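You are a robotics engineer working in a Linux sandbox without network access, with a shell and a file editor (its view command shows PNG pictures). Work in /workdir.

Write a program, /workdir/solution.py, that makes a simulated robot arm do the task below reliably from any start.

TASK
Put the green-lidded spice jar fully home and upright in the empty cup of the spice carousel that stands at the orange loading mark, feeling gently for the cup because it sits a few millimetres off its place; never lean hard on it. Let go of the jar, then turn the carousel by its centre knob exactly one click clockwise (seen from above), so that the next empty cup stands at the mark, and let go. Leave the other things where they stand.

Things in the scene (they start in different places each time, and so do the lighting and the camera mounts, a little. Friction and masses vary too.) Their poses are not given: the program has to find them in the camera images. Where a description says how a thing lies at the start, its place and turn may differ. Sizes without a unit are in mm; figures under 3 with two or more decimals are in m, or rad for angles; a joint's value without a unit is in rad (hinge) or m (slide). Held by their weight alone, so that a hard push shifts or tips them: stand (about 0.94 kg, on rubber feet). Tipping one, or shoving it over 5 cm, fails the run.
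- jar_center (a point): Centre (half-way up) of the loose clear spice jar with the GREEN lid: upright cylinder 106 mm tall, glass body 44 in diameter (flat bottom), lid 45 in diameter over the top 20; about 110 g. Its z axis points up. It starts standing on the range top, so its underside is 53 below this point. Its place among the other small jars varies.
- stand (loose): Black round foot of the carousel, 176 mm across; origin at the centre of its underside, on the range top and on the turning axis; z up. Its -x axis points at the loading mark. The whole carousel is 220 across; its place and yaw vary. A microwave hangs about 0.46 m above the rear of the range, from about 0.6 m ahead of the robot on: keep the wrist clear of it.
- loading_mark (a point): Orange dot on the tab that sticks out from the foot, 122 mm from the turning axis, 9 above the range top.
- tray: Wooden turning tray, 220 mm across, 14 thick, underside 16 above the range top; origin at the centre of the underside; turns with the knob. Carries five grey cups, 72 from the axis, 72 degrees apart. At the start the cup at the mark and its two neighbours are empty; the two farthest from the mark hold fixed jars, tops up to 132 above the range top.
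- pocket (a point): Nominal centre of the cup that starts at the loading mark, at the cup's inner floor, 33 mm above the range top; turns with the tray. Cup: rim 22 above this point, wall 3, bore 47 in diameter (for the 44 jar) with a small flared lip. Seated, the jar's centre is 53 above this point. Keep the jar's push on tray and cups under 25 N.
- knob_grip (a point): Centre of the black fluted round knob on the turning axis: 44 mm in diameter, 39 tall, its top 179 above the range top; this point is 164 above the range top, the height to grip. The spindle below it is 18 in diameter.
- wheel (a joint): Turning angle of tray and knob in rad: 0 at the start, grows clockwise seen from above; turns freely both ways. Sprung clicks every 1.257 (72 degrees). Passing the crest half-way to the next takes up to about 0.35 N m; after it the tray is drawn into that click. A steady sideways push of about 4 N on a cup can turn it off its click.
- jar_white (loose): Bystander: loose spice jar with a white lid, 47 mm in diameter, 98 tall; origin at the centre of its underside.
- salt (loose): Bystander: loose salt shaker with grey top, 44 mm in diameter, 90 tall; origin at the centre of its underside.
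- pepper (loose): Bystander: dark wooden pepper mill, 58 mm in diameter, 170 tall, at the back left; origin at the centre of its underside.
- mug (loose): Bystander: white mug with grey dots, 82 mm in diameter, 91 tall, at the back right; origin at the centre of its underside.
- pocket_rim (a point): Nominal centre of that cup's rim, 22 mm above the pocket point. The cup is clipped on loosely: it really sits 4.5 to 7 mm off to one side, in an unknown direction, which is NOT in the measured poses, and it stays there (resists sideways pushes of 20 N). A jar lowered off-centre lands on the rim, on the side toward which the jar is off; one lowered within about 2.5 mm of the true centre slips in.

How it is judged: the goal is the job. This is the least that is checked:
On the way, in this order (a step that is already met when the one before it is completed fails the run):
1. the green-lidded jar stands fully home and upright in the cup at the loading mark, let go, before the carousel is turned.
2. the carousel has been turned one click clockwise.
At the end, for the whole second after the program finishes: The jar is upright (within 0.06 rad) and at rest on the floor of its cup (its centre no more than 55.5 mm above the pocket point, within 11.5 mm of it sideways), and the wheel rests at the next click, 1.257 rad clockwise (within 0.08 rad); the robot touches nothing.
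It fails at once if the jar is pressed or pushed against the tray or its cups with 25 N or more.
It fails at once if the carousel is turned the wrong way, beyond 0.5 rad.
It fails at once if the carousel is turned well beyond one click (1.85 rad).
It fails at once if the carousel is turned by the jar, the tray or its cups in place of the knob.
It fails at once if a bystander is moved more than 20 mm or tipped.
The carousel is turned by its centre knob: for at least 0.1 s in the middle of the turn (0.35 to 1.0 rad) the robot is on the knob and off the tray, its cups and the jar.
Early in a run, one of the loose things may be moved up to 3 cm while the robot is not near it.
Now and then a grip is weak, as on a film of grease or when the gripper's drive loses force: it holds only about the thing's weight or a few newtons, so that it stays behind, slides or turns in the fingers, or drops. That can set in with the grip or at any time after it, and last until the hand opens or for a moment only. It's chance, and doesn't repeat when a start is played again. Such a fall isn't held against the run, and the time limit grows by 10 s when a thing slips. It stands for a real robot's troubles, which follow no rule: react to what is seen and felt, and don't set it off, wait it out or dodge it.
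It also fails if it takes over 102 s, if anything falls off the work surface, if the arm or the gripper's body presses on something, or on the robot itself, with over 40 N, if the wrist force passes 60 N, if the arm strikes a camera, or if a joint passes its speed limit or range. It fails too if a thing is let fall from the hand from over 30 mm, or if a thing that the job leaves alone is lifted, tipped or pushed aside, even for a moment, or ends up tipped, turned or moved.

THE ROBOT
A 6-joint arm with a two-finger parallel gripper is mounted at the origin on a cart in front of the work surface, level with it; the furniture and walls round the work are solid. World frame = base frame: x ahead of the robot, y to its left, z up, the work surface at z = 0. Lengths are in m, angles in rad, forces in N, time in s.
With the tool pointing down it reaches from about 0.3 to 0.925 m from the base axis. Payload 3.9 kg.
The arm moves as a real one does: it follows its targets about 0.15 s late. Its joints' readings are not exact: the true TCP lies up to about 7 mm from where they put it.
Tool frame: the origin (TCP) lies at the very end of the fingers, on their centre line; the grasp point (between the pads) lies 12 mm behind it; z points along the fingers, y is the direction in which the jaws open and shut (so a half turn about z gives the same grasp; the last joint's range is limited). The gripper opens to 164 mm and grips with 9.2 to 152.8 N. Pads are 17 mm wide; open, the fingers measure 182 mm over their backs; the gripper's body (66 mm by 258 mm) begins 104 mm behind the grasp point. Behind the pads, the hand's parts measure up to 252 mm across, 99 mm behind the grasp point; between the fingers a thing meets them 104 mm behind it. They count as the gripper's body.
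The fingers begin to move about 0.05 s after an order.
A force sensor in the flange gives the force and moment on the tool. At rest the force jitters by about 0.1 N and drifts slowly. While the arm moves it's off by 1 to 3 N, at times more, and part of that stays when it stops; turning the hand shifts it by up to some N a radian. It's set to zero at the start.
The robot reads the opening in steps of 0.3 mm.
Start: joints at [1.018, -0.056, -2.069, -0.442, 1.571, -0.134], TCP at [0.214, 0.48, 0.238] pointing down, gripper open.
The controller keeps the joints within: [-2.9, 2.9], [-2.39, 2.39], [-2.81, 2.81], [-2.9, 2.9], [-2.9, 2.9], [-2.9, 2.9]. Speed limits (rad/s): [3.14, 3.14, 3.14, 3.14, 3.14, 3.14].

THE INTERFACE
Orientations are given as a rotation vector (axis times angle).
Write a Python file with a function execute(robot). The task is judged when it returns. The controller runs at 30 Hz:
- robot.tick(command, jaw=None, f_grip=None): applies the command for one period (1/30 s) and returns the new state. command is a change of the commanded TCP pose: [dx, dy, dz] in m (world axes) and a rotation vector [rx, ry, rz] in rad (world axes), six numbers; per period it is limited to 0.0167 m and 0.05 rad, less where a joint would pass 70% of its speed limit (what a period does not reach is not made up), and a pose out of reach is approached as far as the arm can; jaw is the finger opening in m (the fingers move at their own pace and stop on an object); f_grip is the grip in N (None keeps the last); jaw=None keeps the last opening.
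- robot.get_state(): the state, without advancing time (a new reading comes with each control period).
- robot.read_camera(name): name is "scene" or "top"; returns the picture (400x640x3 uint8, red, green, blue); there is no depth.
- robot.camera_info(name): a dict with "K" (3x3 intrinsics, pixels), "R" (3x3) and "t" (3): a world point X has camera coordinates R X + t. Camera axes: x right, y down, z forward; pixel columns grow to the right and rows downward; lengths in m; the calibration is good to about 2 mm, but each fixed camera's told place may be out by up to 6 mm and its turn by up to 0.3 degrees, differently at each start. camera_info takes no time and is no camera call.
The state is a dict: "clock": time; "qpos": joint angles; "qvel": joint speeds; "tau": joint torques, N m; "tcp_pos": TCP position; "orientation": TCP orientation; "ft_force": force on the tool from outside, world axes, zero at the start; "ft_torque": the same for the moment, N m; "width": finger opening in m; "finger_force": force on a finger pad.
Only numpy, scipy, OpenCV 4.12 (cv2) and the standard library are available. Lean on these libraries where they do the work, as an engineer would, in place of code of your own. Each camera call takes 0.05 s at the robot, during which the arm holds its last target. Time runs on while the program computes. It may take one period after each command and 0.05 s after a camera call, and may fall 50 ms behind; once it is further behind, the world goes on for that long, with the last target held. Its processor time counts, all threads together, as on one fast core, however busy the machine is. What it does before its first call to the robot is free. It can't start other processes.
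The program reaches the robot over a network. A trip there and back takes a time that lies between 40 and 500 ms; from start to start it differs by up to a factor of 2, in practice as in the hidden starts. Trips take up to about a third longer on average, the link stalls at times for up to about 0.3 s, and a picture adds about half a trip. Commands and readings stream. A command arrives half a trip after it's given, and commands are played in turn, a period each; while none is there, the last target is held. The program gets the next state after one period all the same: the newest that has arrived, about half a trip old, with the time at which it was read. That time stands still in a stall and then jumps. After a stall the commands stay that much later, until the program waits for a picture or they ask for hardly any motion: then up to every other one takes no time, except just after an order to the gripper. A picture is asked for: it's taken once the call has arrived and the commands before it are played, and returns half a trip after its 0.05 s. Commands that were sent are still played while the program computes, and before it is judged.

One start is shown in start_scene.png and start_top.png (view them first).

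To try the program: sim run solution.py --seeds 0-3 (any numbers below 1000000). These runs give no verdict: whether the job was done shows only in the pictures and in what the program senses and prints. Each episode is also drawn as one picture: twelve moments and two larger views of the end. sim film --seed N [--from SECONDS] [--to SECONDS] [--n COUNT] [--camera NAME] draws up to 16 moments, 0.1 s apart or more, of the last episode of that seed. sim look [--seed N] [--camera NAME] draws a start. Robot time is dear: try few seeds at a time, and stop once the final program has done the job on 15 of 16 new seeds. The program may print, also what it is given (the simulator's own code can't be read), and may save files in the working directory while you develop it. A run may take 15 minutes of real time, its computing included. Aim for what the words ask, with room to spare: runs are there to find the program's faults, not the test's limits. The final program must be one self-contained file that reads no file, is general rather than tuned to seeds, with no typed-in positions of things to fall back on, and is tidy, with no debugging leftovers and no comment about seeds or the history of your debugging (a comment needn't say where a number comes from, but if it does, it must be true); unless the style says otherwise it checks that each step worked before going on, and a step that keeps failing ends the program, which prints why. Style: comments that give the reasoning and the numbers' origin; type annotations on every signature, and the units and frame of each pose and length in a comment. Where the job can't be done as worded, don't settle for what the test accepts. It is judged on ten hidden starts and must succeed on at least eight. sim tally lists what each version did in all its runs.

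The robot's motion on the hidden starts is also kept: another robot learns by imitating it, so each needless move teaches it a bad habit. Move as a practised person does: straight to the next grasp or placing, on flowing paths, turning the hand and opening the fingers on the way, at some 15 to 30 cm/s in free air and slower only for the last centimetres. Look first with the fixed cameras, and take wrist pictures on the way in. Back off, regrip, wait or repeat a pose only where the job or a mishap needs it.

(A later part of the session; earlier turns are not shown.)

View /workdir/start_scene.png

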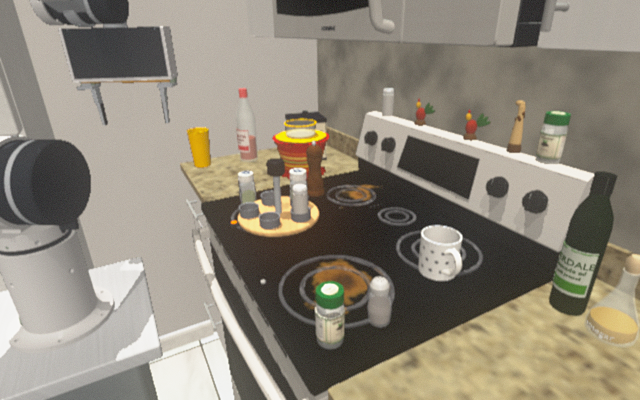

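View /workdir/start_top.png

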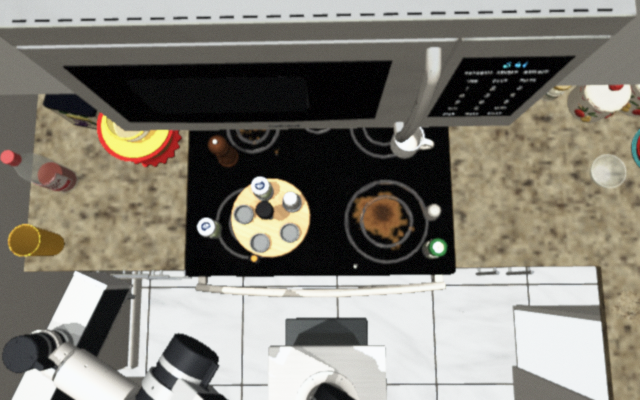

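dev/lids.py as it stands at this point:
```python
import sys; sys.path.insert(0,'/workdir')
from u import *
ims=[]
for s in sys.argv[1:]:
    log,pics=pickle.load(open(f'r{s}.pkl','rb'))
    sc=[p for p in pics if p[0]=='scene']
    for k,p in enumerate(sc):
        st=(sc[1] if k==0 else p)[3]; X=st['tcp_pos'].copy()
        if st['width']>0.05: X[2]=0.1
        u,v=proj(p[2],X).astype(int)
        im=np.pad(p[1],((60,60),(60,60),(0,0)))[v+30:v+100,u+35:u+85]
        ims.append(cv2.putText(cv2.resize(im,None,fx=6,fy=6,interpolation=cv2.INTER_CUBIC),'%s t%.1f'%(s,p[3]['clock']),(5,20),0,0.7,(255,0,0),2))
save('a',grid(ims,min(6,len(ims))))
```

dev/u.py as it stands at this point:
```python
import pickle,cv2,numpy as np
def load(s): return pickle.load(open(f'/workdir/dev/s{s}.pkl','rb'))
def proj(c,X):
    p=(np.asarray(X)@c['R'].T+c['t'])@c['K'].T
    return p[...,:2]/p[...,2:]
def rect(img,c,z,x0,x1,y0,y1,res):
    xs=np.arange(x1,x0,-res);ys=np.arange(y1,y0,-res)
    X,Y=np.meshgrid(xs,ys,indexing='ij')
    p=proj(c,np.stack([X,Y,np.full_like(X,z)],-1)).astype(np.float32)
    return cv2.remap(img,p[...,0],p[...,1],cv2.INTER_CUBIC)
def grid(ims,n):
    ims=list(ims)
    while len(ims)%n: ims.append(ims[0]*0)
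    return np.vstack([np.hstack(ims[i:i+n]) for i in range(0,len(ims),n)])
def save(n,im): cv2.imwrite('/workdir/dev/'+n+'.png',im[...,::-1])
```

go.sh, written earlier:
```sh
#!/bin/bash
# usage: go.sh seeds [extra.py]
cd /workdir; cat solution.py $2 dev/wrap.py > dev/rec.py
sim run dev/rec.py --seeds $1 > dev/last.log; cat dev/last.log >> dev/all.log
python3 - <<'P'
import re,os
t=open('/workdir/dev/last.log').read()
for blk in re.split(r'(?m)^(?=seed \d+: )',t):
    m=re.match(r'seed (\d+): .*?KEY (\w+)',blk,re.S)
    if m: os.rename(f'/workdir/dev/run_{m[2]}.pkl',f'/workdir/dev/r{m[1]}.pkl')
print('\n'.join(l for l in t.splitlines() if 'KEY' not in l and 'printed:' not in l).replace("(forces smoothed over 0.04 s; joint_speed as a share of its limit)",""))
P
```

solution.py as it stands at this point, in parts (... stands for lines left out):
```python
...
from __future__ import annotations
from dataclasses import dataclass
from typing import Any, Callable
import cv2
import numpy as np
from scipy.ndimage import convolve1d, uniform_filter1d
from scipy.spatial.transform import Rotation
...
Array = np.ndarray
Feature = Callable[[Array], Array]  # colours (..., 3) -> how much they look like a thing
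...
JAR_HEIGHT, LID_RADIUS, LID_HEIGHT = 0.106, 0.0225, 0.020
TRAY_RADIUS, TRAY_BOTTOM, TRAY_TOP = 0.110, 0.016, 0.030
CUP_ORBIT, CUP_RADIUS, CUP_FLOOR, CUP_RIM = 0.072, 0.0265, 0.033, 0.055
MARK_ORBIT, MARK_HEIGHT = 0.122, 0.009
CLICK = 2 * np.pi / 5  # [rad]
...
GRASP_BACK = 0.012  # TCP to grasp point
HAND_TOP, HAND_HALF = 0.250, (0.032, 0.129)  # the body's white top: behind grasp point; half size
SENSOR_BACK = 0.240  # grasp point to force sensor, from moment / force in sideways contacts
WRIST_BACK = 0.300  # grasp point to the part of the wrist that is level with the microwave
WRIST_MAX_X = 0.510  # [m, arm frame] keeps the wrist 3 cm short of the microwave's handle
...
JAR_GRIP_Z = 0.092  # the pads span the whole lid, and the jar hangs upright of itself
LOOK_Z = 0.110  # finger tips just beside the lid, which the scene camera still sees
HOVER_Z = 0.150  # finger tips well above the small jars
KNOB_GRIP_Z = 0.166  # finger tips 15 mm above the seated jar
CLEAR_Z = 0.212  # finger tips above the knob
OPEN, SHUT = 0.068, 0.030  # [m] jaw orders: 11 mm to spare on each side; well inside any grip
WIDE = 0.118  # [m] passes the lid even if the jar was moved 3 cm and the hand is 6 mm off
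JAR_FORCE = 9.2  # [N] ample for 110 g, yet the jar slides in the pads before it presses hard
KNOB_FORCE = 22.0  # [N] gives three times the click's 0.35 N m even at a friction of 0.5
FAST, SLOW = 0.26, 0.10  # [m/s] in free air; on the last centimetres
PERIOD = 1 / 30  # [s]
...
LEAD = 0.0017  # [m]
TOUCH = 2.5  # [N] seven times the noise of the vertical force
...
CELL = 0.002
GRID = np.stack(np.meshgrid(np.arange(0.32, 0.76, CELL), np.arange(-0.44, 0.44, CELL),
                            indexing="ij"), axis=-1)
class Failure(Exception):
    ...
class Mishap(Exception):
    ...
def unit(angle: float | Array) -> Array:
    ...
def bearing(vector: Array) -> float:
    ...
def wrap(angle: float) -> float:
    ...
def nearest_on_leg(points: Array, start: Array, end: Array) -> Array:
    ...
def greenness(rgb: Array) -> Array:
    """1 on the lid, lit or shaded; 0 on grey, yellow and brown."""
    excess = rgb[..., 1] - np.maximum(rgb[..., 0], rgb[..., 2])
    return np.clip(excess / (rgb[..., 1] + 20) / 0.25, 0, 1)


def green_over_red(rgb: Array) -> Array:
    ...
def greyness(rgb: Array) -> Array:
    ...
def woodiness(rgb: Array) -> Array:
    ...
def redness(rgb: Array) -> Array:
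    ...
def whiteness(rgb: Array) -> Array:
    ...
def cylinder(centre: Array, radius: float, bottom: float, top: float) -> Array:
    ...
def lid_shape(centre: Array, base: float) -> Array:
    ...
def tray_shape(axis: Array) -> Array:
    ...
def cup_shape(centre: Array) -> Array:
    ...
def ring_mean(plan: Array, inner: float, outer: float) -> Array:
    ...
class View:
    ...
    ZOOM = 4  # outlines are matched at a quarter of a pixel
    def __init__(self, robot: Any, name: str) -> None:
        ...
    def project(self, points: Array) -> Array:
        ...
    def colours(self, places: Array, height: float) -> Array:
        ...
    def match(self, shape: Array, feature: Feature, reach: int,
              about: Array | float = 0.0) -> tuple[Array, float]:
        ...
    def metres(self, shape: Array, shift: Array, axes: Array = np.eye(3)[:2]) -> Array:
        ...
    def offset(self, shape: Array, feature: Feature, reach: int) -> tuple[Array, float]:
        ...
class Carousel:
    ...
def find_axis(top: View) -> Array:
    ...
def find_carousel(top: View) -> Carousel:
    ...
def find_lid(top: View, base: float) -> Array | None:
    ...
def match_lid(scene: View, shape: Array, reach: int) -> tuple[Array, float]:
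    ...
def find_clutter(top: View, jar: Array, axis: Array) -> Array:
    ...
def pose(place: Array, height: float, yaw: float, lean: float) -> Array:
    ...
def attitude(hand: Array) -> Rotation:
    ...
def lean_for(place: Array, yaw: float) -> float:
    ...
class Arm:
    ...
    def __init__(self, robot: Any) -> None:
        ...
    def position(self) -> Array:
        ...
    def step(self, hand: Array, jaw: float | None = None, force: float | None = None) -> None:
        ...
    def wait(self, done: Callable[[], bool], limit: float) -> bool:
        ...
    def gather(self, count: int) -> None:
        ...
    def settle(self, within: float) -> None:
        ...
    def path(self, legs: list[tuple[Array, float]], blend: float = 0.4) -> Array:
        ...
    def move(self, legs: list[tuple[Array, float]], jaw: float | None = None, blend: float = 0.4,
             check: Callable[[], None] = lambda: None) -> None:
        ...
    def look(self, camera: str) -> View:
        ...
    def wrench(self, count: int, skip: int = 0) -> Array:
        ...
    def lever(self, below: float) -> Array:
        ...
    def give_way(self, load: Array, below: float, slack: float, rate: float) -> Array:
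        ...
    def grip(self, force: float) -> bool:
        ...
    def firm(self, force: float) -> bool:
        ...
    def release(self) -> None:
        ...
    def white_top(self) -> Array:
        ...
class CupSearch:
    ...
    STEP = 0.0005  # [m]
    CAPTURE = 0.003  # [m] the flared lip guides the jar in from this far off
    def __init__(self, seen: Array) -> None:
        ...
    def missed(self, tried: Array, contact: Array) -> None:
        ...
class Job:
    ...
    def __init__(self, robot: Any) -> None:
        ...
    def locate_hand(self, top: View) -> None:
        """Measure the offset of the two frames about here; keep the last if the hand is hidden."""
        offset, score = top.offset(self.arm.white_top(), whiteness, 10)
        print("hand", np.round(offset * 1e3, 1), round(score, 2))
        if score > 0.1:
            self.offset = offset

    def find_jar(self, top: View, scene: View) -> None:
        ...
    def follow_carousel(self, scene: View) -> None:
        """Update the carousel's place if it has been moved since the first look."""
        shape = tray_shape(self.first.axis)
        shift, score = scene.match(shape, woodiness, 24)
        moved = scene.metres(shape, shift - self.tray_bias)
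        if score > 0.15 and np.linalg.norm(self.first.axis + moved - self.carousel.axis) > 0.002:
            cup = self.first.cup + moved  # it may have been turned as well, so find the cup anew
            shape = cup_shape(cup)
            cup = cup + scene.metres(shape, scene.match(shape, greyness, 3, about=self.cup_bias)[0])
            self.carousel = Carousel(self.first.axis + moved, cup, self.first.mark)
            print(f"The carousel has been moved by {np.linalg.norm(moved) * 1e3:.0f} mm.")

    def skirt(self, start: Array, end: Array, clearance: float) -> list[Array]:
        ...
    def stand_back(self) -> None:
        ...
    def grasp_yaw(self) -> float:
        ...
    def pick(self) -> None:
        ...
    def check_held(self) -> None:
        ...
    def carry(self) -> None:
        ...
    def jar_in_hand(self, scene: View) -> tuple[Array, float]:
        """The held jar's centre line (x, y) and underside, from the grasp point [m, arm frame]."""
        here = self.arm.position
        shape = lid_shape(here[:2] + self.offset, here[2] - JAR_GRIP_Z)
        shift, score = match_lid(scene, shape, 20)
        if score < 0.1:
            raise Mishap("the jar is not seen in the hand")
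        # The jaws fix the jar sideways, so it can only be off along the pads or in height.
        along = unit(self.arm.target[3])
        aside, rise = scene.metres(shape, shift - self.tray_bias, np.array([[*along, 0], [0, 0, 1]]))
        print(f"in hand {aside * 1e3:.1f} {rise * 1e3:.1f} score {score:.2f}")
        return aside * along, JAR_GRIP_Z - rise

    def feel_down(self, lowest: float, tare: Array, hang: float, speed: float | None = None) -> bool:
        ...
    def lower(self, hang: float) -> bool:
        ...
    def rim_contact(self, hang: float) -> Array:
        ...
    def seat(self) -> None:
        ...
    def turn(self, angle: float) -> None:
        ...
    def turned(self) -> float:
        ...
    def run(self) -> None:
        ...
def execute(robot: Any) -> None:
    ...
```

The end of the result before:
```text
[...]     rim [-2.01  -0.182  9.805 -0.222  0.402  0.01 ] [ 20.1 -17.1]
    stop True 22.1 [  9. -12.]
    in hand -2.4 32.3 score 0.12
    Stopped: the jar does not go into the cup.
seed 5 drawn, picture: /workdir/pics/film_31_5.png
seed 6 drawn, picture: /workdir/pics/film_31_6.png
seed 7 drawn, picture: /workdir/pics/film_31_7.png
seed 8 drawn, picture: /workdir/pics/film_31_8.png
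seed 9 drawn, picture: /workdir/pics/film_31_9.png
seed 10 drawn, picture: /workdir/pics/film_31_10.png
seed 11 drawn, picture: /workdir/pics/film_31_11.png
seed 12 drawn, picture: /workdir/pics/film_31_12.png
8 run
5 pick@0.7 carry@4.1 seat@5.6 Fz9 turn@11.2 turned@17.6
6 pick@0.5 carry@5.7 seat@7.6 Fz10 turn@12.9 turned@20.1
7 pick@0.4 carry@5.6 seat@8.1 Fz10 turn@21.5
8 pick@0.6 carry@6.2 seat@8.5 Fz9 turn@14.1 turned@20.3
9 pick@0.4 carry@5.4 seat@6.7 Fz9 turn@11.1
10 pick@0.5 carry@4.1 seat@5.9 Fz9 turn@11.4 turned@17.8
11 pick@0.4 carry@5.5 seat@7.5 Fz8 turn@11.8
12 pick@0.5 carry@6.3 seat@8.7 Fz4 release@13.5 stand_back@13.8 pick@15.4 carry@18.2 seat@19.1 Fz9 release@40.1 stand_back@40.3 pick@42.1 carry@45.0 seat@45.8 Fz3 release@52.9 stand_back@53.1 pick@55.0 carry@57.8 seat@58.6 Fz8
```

```bash
cd /workdir/dev; sed -i 's/sc=\[p for p in pics if p\[0\]==.scene.\]/sc=[p for p in pics if p[0]=="scene"][:6]/' lids.py; python3 lids.py 12 7 ; python3 - <<'E'
from u import *
ims=[]
for s in (7,10):
    log,pics=pickle.load(open(f'r{s}.pkl','rb'))
    tp=[p for p in pics if p[0]=='top']
    ims+=[rect(p[1],p[2],0.03,0.35,0.7,-0.2,0.3,0.001) for p in (tp[0],tp[1],tp[-1])]
save('b',grid(ims,3))
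E
```

View /workdir/dev/a.png

View /workdir/dev/b.png

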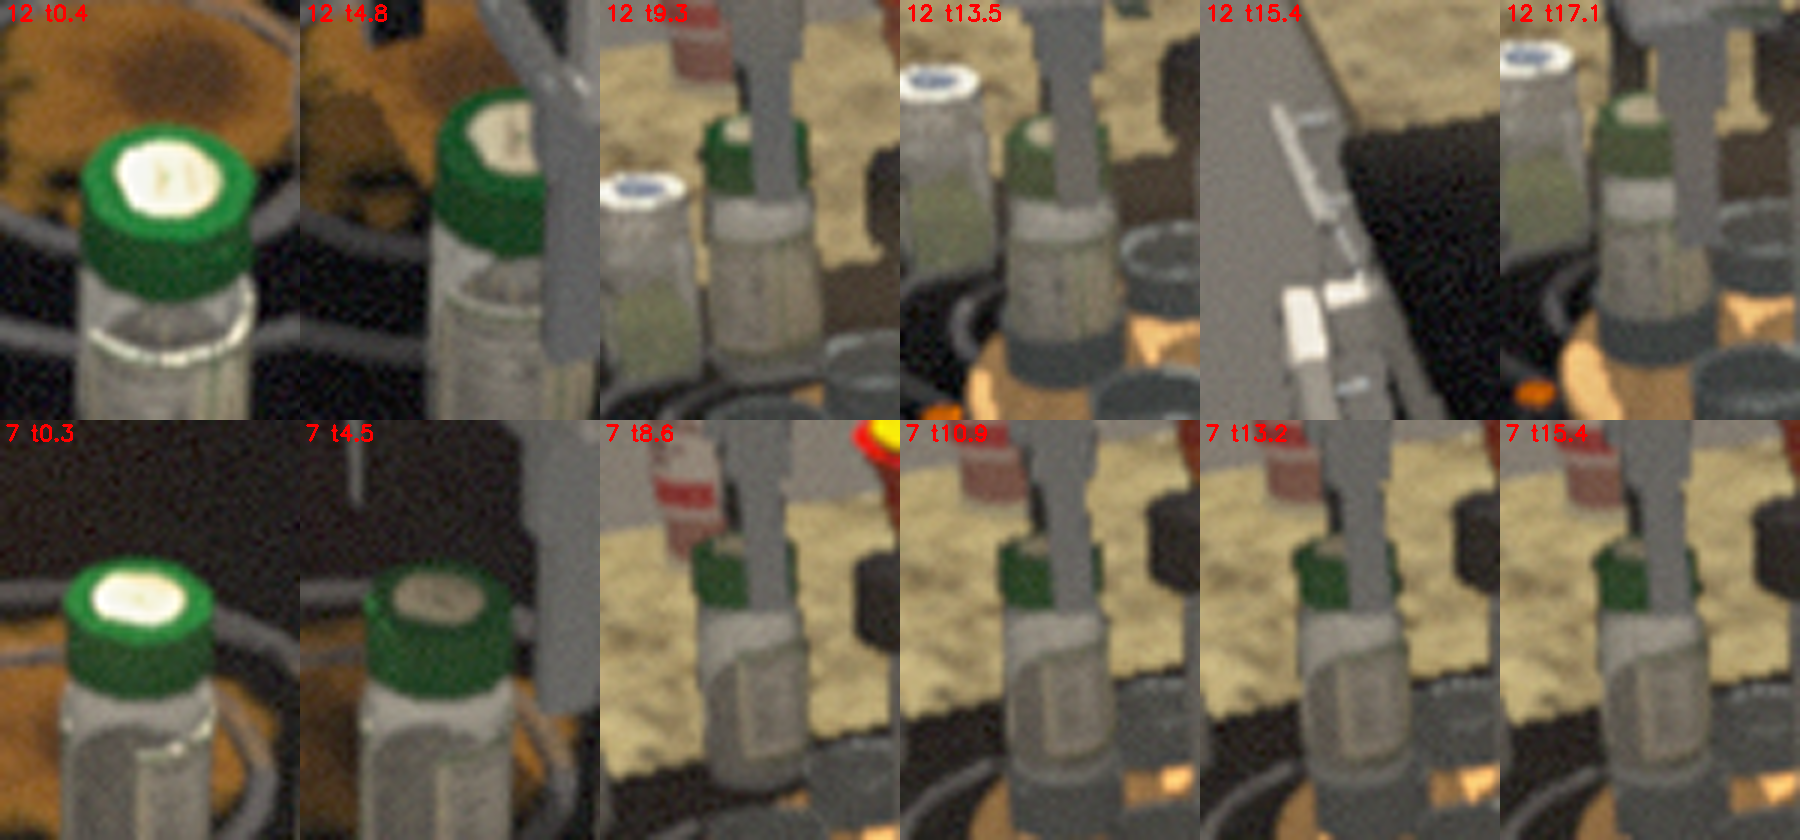

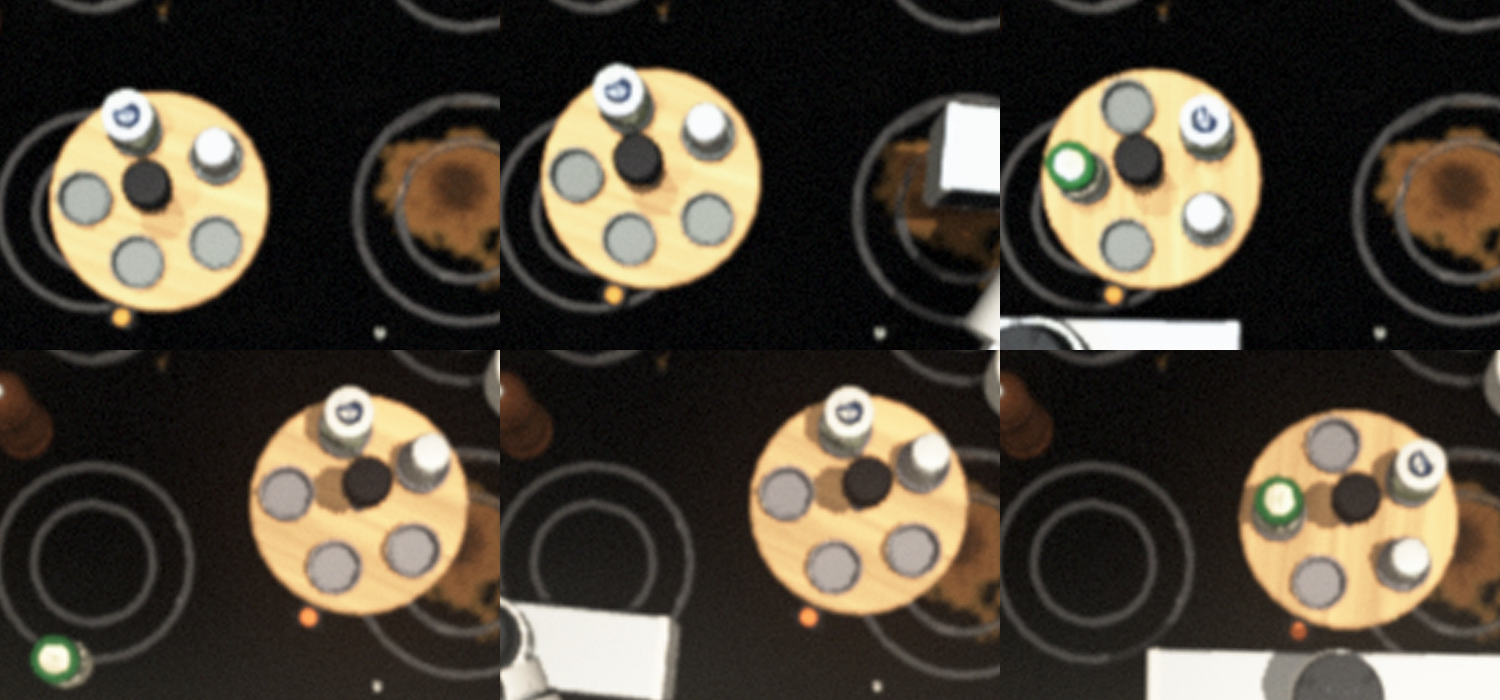

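```bash
cd /workdir/dev; cat > t5.py <<'E'
import sys; sys.path.insert(0,'/workdir')
from u import *
import solution as S
np.set_printoptions(precision=2,suppress=True,linewidth=220)
class R:
    def __init__(s,im,c): s.a=im,c
    def read_camera(s,n): return s.a[0]
    def camera_info(s,n): return s.a[1]
V=lambda im,c:S.View(R(im,c),'')
def run(s): return pickle.load(open(f'r{s}.pkl','rb'))
if __name__=='__main__':
  for s in range(16):
    v=V(*load(s)['top']);ax=S.find_axis(v)
    o=[v.offset(S.cylinder(ax,r,z0,z1),lambda c:-np.clip(c[...,0],0,140)/255,3) for r,z0,z1 in((0.022,0.14,0.179),(0.022,0.144,0.175))]
    t=[v.offset(S.cylinder(ax,0.11,z0,z1),f,3)[0]*1e3 for z0,z1,f in((0.016,0.03,S.redness),(0.016,0.03,S.woodiness))]
    print(s,ax[0].round(3),*[x[0]*1e3 for x in o],'%.2f'%o[0][1],'tray',*t)
  for s in (7,10):
    pics=run(s)[1];tp=[V(p[1],p[2]) for p in pics if p[0]=='top'];sc=[V(p[1],p[2]) for p in pics if p[0]=='scene']
    c0=S.find_carousel(tp[0]);print(s,'first',c0)
    for k in (1,-1):
        c=S.find_carousel(tp[k]);print('  top moved',(c.axis-c0.axis)*1e3,(c.cup-c0.cup)*1e3,np.degrees(c.mark-c0.mark))
    sh=S.tray_shape(c0.axis);b=sc[0].match(sh,S.woodiness,12)[0]
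    for v in sc[1:4]:
        d,q=v.match(sh,S.woodiness,24);m=v.metres(sh,d-b);sh2=S.tray_shape(c0.axis+m);m2=m+v.metres(sh2,v.match(sh2,S.woodiness,2,about=b)[0]);print('  scene',m*1e3,m2*1e3,'%.2f'%q)
  fs={'old':S.greenness,'new':lambda c:np.clip((c[...,1]-np.maximum(c[...,0],c[...,2])+4)/16,0,1),'n2':lambda c:np.clip((c[...,1]-np.maximum(c[...,0],c[...,2]))/(c[...,1]+20)/0.12,0,1)}
  for s in range(5,13):
    for p in [p for p in run(s)[1] if p[0]=='scene' and p[3]['width']<0.05][:2]:
        v=V(p[1],p[2]);X=p[3]['tcp_pos'];sh=S.lid_shape(X[:2],X[2]-0.08)
        print(s,*['%s %s %.2f (empty %.2f)'%(n,*v.match(sh,f,20),v.match(sh+[-0.1,0,0.0],f,15)[1]) for n,f in fs.items()])
E
python3 t5.py
```

```text
0 0.518 [ 1.55 -2.28] [ 0.89 -2.25] 0.18 tray [0.25 0.01] [-0.16 -0.01]
1 0.499 [1.82 1.78] [1.28 1.75] 0.17 tray [ 0.18 -0.06] [0.26 0.51]
2 0.512 [ 1.7  -3.29] [ 1.1  -3.13] 0.18 tray [ 0.26 -0.04] [-0.28  0.5 ]
3 0.514 [-2.05 -1.48] [-1.77 -1.32] 0.17 tray [0.21 0.11] [-0.13 -0.13]
4 0.486 [1.93 1.96] [1.25 1.31] 0.16 tray [0.2  0.18] [-0.33  0.04]
5 0.519 [2.   1.65] [1.23 1.4 ] 0.18 tray [0.38 0.2 ] [-0.11 -0.03]
6 0.524 [1.54 1.37] [0.86 1.24] 0.14 tray [0.37 0.22] [-0.21 -0.04]
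7 0.499 [-1.67  1.07] [-1.46 -0.82] 0.17 tray [0.27 0.14] [-0.25 -0.02]
8 0.506 [2.98 0.67] [1.93 0.44] 0.17 tray [0.34 0.22] [ 0.11 -0.39]
9 0.556 [ 2.38 -0.24] [ 1.38 -0.71] 0.16 tray [0.46 0.02] [0.04 0.14]
10 0.546 [2.13 0.15] [0.75 0.26] 0.16 tray [ 0.4  -0.17] [0.   0.24]
11 0.482 [2.7 0.2] [ 1.53 -0.28] 0.18 tray [0.16 0.05] [-0.04  0.23]
12 0.513 [0.14 2.14] [-0.33  1.72] 0.18 tray [0.33 0.14] [-0.16 -0.02]
13 0.519 [0.73 1.49] [ 0.85 -0.76] 0.14 tray [0.32 0.18] [-0.11 -0.07]
14 0.6 [2.3  1.26] [1.72 1.17] 0.22 tray [0.82 0.22] [-0.07 -0.31]
15 0.546 [1.87 1.41] [1.24 1.09] 0.14 tray [0.47 0.12] [-0.06 -0.01]
7 first Carousel(axis=array([0.5 , 0.14]), cup=array([0.44, 0.16]), mark=2.8099800957108707)
  top moved [22.88  8.04] [22.87  7.71] 0.0
  top moved [22.23  7.9 ] [16.17 14.72] 0.0
  scene [23.8   9.34] [22.99  7.91] 0.35
  scene [24.03  9.62] [23.23  7.3 ] 0.33
  scene [24.21 10.02] [23.3  7.2] 0.33
10 first Carousel(axis=array([ 0.55, -0.06]), cup=array([ 0.48, -0.03]), mark=2.722713633111154)
  top moved [ 0.02 -0.03] [ 0. -0.] 0.0
  top moved [-14.85   9.65] [-13.74  16.46] -0.49999999999999434
  scene [0.02 0.05] [0.02 0.04] 0.35
  scene [-14.16  10.5 ] [-14.1    9.65] 0.32
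  scene [-14.14  10.64] [-14.06   9.9 ] 0.34
5 old [ 1.36 -0.03] 0.33 (empty 0.00) new [0.86 0.32] 0.45 (empty 0.01) n2 [0.95 0.21] 0.41 (empty 0.00)
5 old [ 1.85 -0.04] 0.35 (empty 0.04) new [1.38 0.28] 0.45 (empty 0.09) n2 [1.56 0.21] 0.42 (empty 0.09)
6 old [ 0.76 -1.73] 0.34 (empty 0.01) new [ 0.3  -1.34] 0.51 (empty 0.03) n2 [ 0.34 -1.53] 0.44 (empty 0.01)
6 old [ 0.92 -1.86] 0.40 (empty 0.03) new [ 0.67 -1.47] 0.54 (empty 0.08) n2 [ 0.76 -1.69] 0.51 (empty 0.07)
7 old [-0.01  0.12] 0.28 (empty 0.00) new [-0.45  0.58] 0.37 (empty 0.00) n2 [-0.23  0.44] 0.35 (empty 0.00)
7 old [0.13 0.22] 0.27 (empty 0.00) new [-0.34  0.81] 0.37 (empty 0.00) n2 [-0.14  0.56] 0.34 (empty 0.00)
8 old [ 2.52 -0.24] 0.31 (empty 0.00) new [2.06 0.16] 0.38 (empty 0.00) n2 [2.26 0.09] 0.37 (empty 0.00)
8 old [ 2.69 -0.32] 0.31 (empty 0.00) new [2.16 0.03] 0.39 (empty 0.01) n2 [ 2.33 -0.1 ] 0.37 (empty 0.00)
9 old [-1.82 -1.71] 0.36 (empty 0.02) new [-1.98 -1.32] 0.40 (empty 0.05) n2 [-2.22 -1.39] 0.39 (empty 0.05)
9 old [-1.82 -2.09] 0.48 (empty 0.04) new [-2.13 -1.72] 0.46 (empty 0.07) n2 [-2.1  -1.83] 0.50 (empty 0.07)
10 old [ 1.56 -2.83] 0.29 (empty 0.00) new [ 1.38 -2.32] 0.46 (empty 0.00) n2 [ 1.38 -2.5 ] 0.44 (empty 0.00)
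10 old [ 1.68 -2.85] 0.37 (empty 0.00) new [ 1.43 -2.55] 0.56 (empty 0.00) n2 [ 1.49 -2.66] 0.55 (empty 0.00)
11 old [-0.84  1.28] 0.44 (empty 0.02) new [-0.98  1.43] 0.59 (empty 0.03) n2 [-0.93  1.37] 0.54 (empty 0.04)
11 old [-0.37  1.34] 0.53 (empty 0.05) new [-0.57  1.48] 0.60 (empty 0.09) n2 [-0.45  1.42] 0.59 (empty 0.09)
12 old [1.09 1.21] 0.27 (empty 0.00) new [0.44 1.43] 0.42 (empty 0.02) n2 [0.77 1.25] 0.38 (empty 0.00)
12 old [1.52 1.22] 0.10 (empty 0.02) new [0.84 1.41] 0.25 (empty 0.05) n2 [1.48 1.21] 0.19 (empty 0.04)
```

```bash
cd /workdir; cat > dev/t6.py <<'E'
import numpy as np,cv2
rng=np.random.default_rng(0);cv2.setNumThreads(1)
away=np.stack(np.mgrid[-24:25,-24:25],-1)*0.5
for scale,w,clip,cap in[(5,.104,1.5,3),(4,.05,.8,3),(4,.07,1,3),(3,.07,1,3),(4,0,1,3),(4,.05,.8,3.5)]:
    N=[];n=2*round(cap/.5)+1;disc=cv2.getStructuringElement(cv2.MORPH_ELLIPSE,(n,n)).astype(float)
    while len(N)<400:
        c=rng.normal(size=2)*rng.choice([2,2,3.5]);C=rng.uniform(2.5,4)
        if np.linalg.norm(c)<C: continue
        b=(1+(away**2).sum(-1)/scale**2)**-2.;aim=np.zeros(2);bias=rng.normal(size=2)*6
        for k in range(30):
            o=aim-c
            if np.linalg.norm(o)<C:break
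            ct=13*o/np.linalg.norm(o)+bias+rng.normal(size=2)*13
            off=aim-away;d=np.linalg.norm(off,axis=-1)+1e-9
            b*=np.exp(np.clip(off@ct/d*w,-clip,clip));b[d<cap]*=0.03
            ch=cv2.filter2D(b,-1,disc);aim=away[np.unravel_index(ch.argmax(),ch.shape)]
        N.append(k)
    N=np.array(N);print(scale,w,clip,cap,N.mean(),(N>8).mean(),(N>16).mean())
E
python3 dev/t6.py
python3 - <<'E'
t=open('solution.py').read()
def rep(a,b,n=1):
    global t
    assert t.count(a)==n,(a,t.count(a)); t=t.replace(a,b)
rep('''    return np.clip(excess / (rgb[..., 1] + 20) / 0.25, 0, 1)''','''    return np.clip((excess + 2) / 20, 0, 1)''')
rep('''            self.offset = offset
''','''            self.offset = offset + 0.0027 * unit(bearing(self.arm.position))
''')
i=t.index('        shape = tray_shape(self.first.axis)\n        shift, score');j=t.index('    def skirt')
t=t[:i]+'''        moved = np.zeros(2)
        for reach in (20, 2):
            shape = tray_shape(self.first.axis + moved)
            shift, score = scene.match(shape, woodiness, reach, about=self.tray_bias)
            moved += scene.metres(shape, shift)
        if score > 0.15 and np.linalg.norm(self.first.axis + moved - self.carousel.axis) > 0.002:
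            self.carousel = Carousel(self.first.axis + moved, self.first.cup + moved, self.first.mark)
            print(f"The carousel has been moved by {np.linalg.norm(moved) * 1e3:.0f} mm.")

'''+t[j:]
rep("        return aside * along, JAR_GRIP_Z - rise","        return aside * along, JAR_GRIP_Z - rise - 0.0012")
open('solution.py','w').write(t)
E
cat > dev/x_drop.py <<'E'

def run(self):
    arm=self.arm
    frac=[0.35,0.5,0.62,0.74,0.85,1.0][int(abs(self.carousel.axis[0])*1e7)%6]
    self.pick(); _path=arm.path
    def path(legs,blend=0.4):
        P=_path(legs,blend); n=int(len(P)*frac); print('drop at',frac,P[n-1])
        for i,h in enumerate(P[:n+8]):
            arm.step(h, 0.05 if i==n-1 else None)
        arm.gather(8); raise Mishap('x')
    arm.path=path
    try: self.carry()
    except Mishap: pass
    arm.path=_path; arm.release(); self.stand_back(); arm.look('top'); arm.look('scene'); arm.gather(20); arm.look('top')
Job.run=run
E
dev/go.sh 16-21 dev/x_drop.py | grep -E "seed|drop|peaks"; cd dev; python3 - <<'E'
from u import *
a=[];b=[]
for s in range(16,22):
    log,pics=pickle.load(open(f'r{s}.pkl','rb'))
    a.append(np.vstack([rect(pics[-1][1],pics[-1][2],0.03,0.3,0.72,-0.4,0.4,0.00125)[:330,:640],cv2.resize(pics[-2][1][150:350,170:490],None,fx=2,fy=2)]))
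save('a',grid(a,3))
E
```

View /workdir/dev/a.png

```text
5 0.104 1.5 3 4.185 0.1225 0.065
4 0.05 0.8 3 3.53 0.095 0.04
4 0.07 1 3 3.46 0.0825 0.0375
3 0.07 1 3 3.3 0.065 0.035
4 0 1 3 4.485 0.1025 0.0475
4 0.05 0.8 3.5 3.5625 0.0925 0.0375
seed 16: ran (11.97 s, 0.11 s of it while the program computed)
  peaks : {'wrist_N': 3.61, 'joint_speed': 0.29}
    drop at 0.74 [ 0.45165958  0.02270104  0.174      -0.09358061  0.        ]
seed 17: ran (11.71 s, 0.1 s of it while the program computed)
  peaks : {'wrist_N': 3.59, 'joint_speed': 0.3}
    drop at 0.85 [ 0.45818523  0.03771879  0.174      -0.08021592  0.        ]
seed 18: ran (9.17 s, 0.11 s of it while the program computed)
  peaks : {'wrist_N': 3.61, 'joint_speed': 0.32}
    drop at 0.5 [ 0.42229869  0.18765204  0.17395534 -0.13925252  0.        ]
seed 19: ran (9.2 s, 0.11 s of it while the program computed)
  peaks : {'wrist_N': 3.3, 'joint_speed': 0.27}
    drop at 0.62 [ 0.46005315  0.2037739   0.174      -0.18817829  0.01154153]
seed 20: ran (11.12 s, 0.09 s of it while the program computed)
  peaks : {'wrist_N': 3.55, 'joint_speed': 0.28}
    drop at 0.5 [ 0.48513209 -0.16345419  0.174      -0.06169216  0.09263966]
seed 21: ran (9.88 s, 0.09 s of it while the program computed)
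  peaks : {'wrist_N': 3.79, 'joint_speed': 0.29}
    drop at 0.5 [ 0.49017233  0.14550156  0.174      -0.15318336  0.03402767]
seed 16 drawn, picture: /workdir/pics/film_37_16.png
seed 17 drawn, picture: /workdir/pics/film_37_17.png
seed 18 drawn, picture: /workdir/pics/film_37_18.png
seed 19 drawn, picture: /workdir/pics/film_37_19.png
seed 20 drawn, picture: /workdir/pics/film_37_20.png
seed 21 drawn, picture: /workdir/pics/film_37_21.png
```

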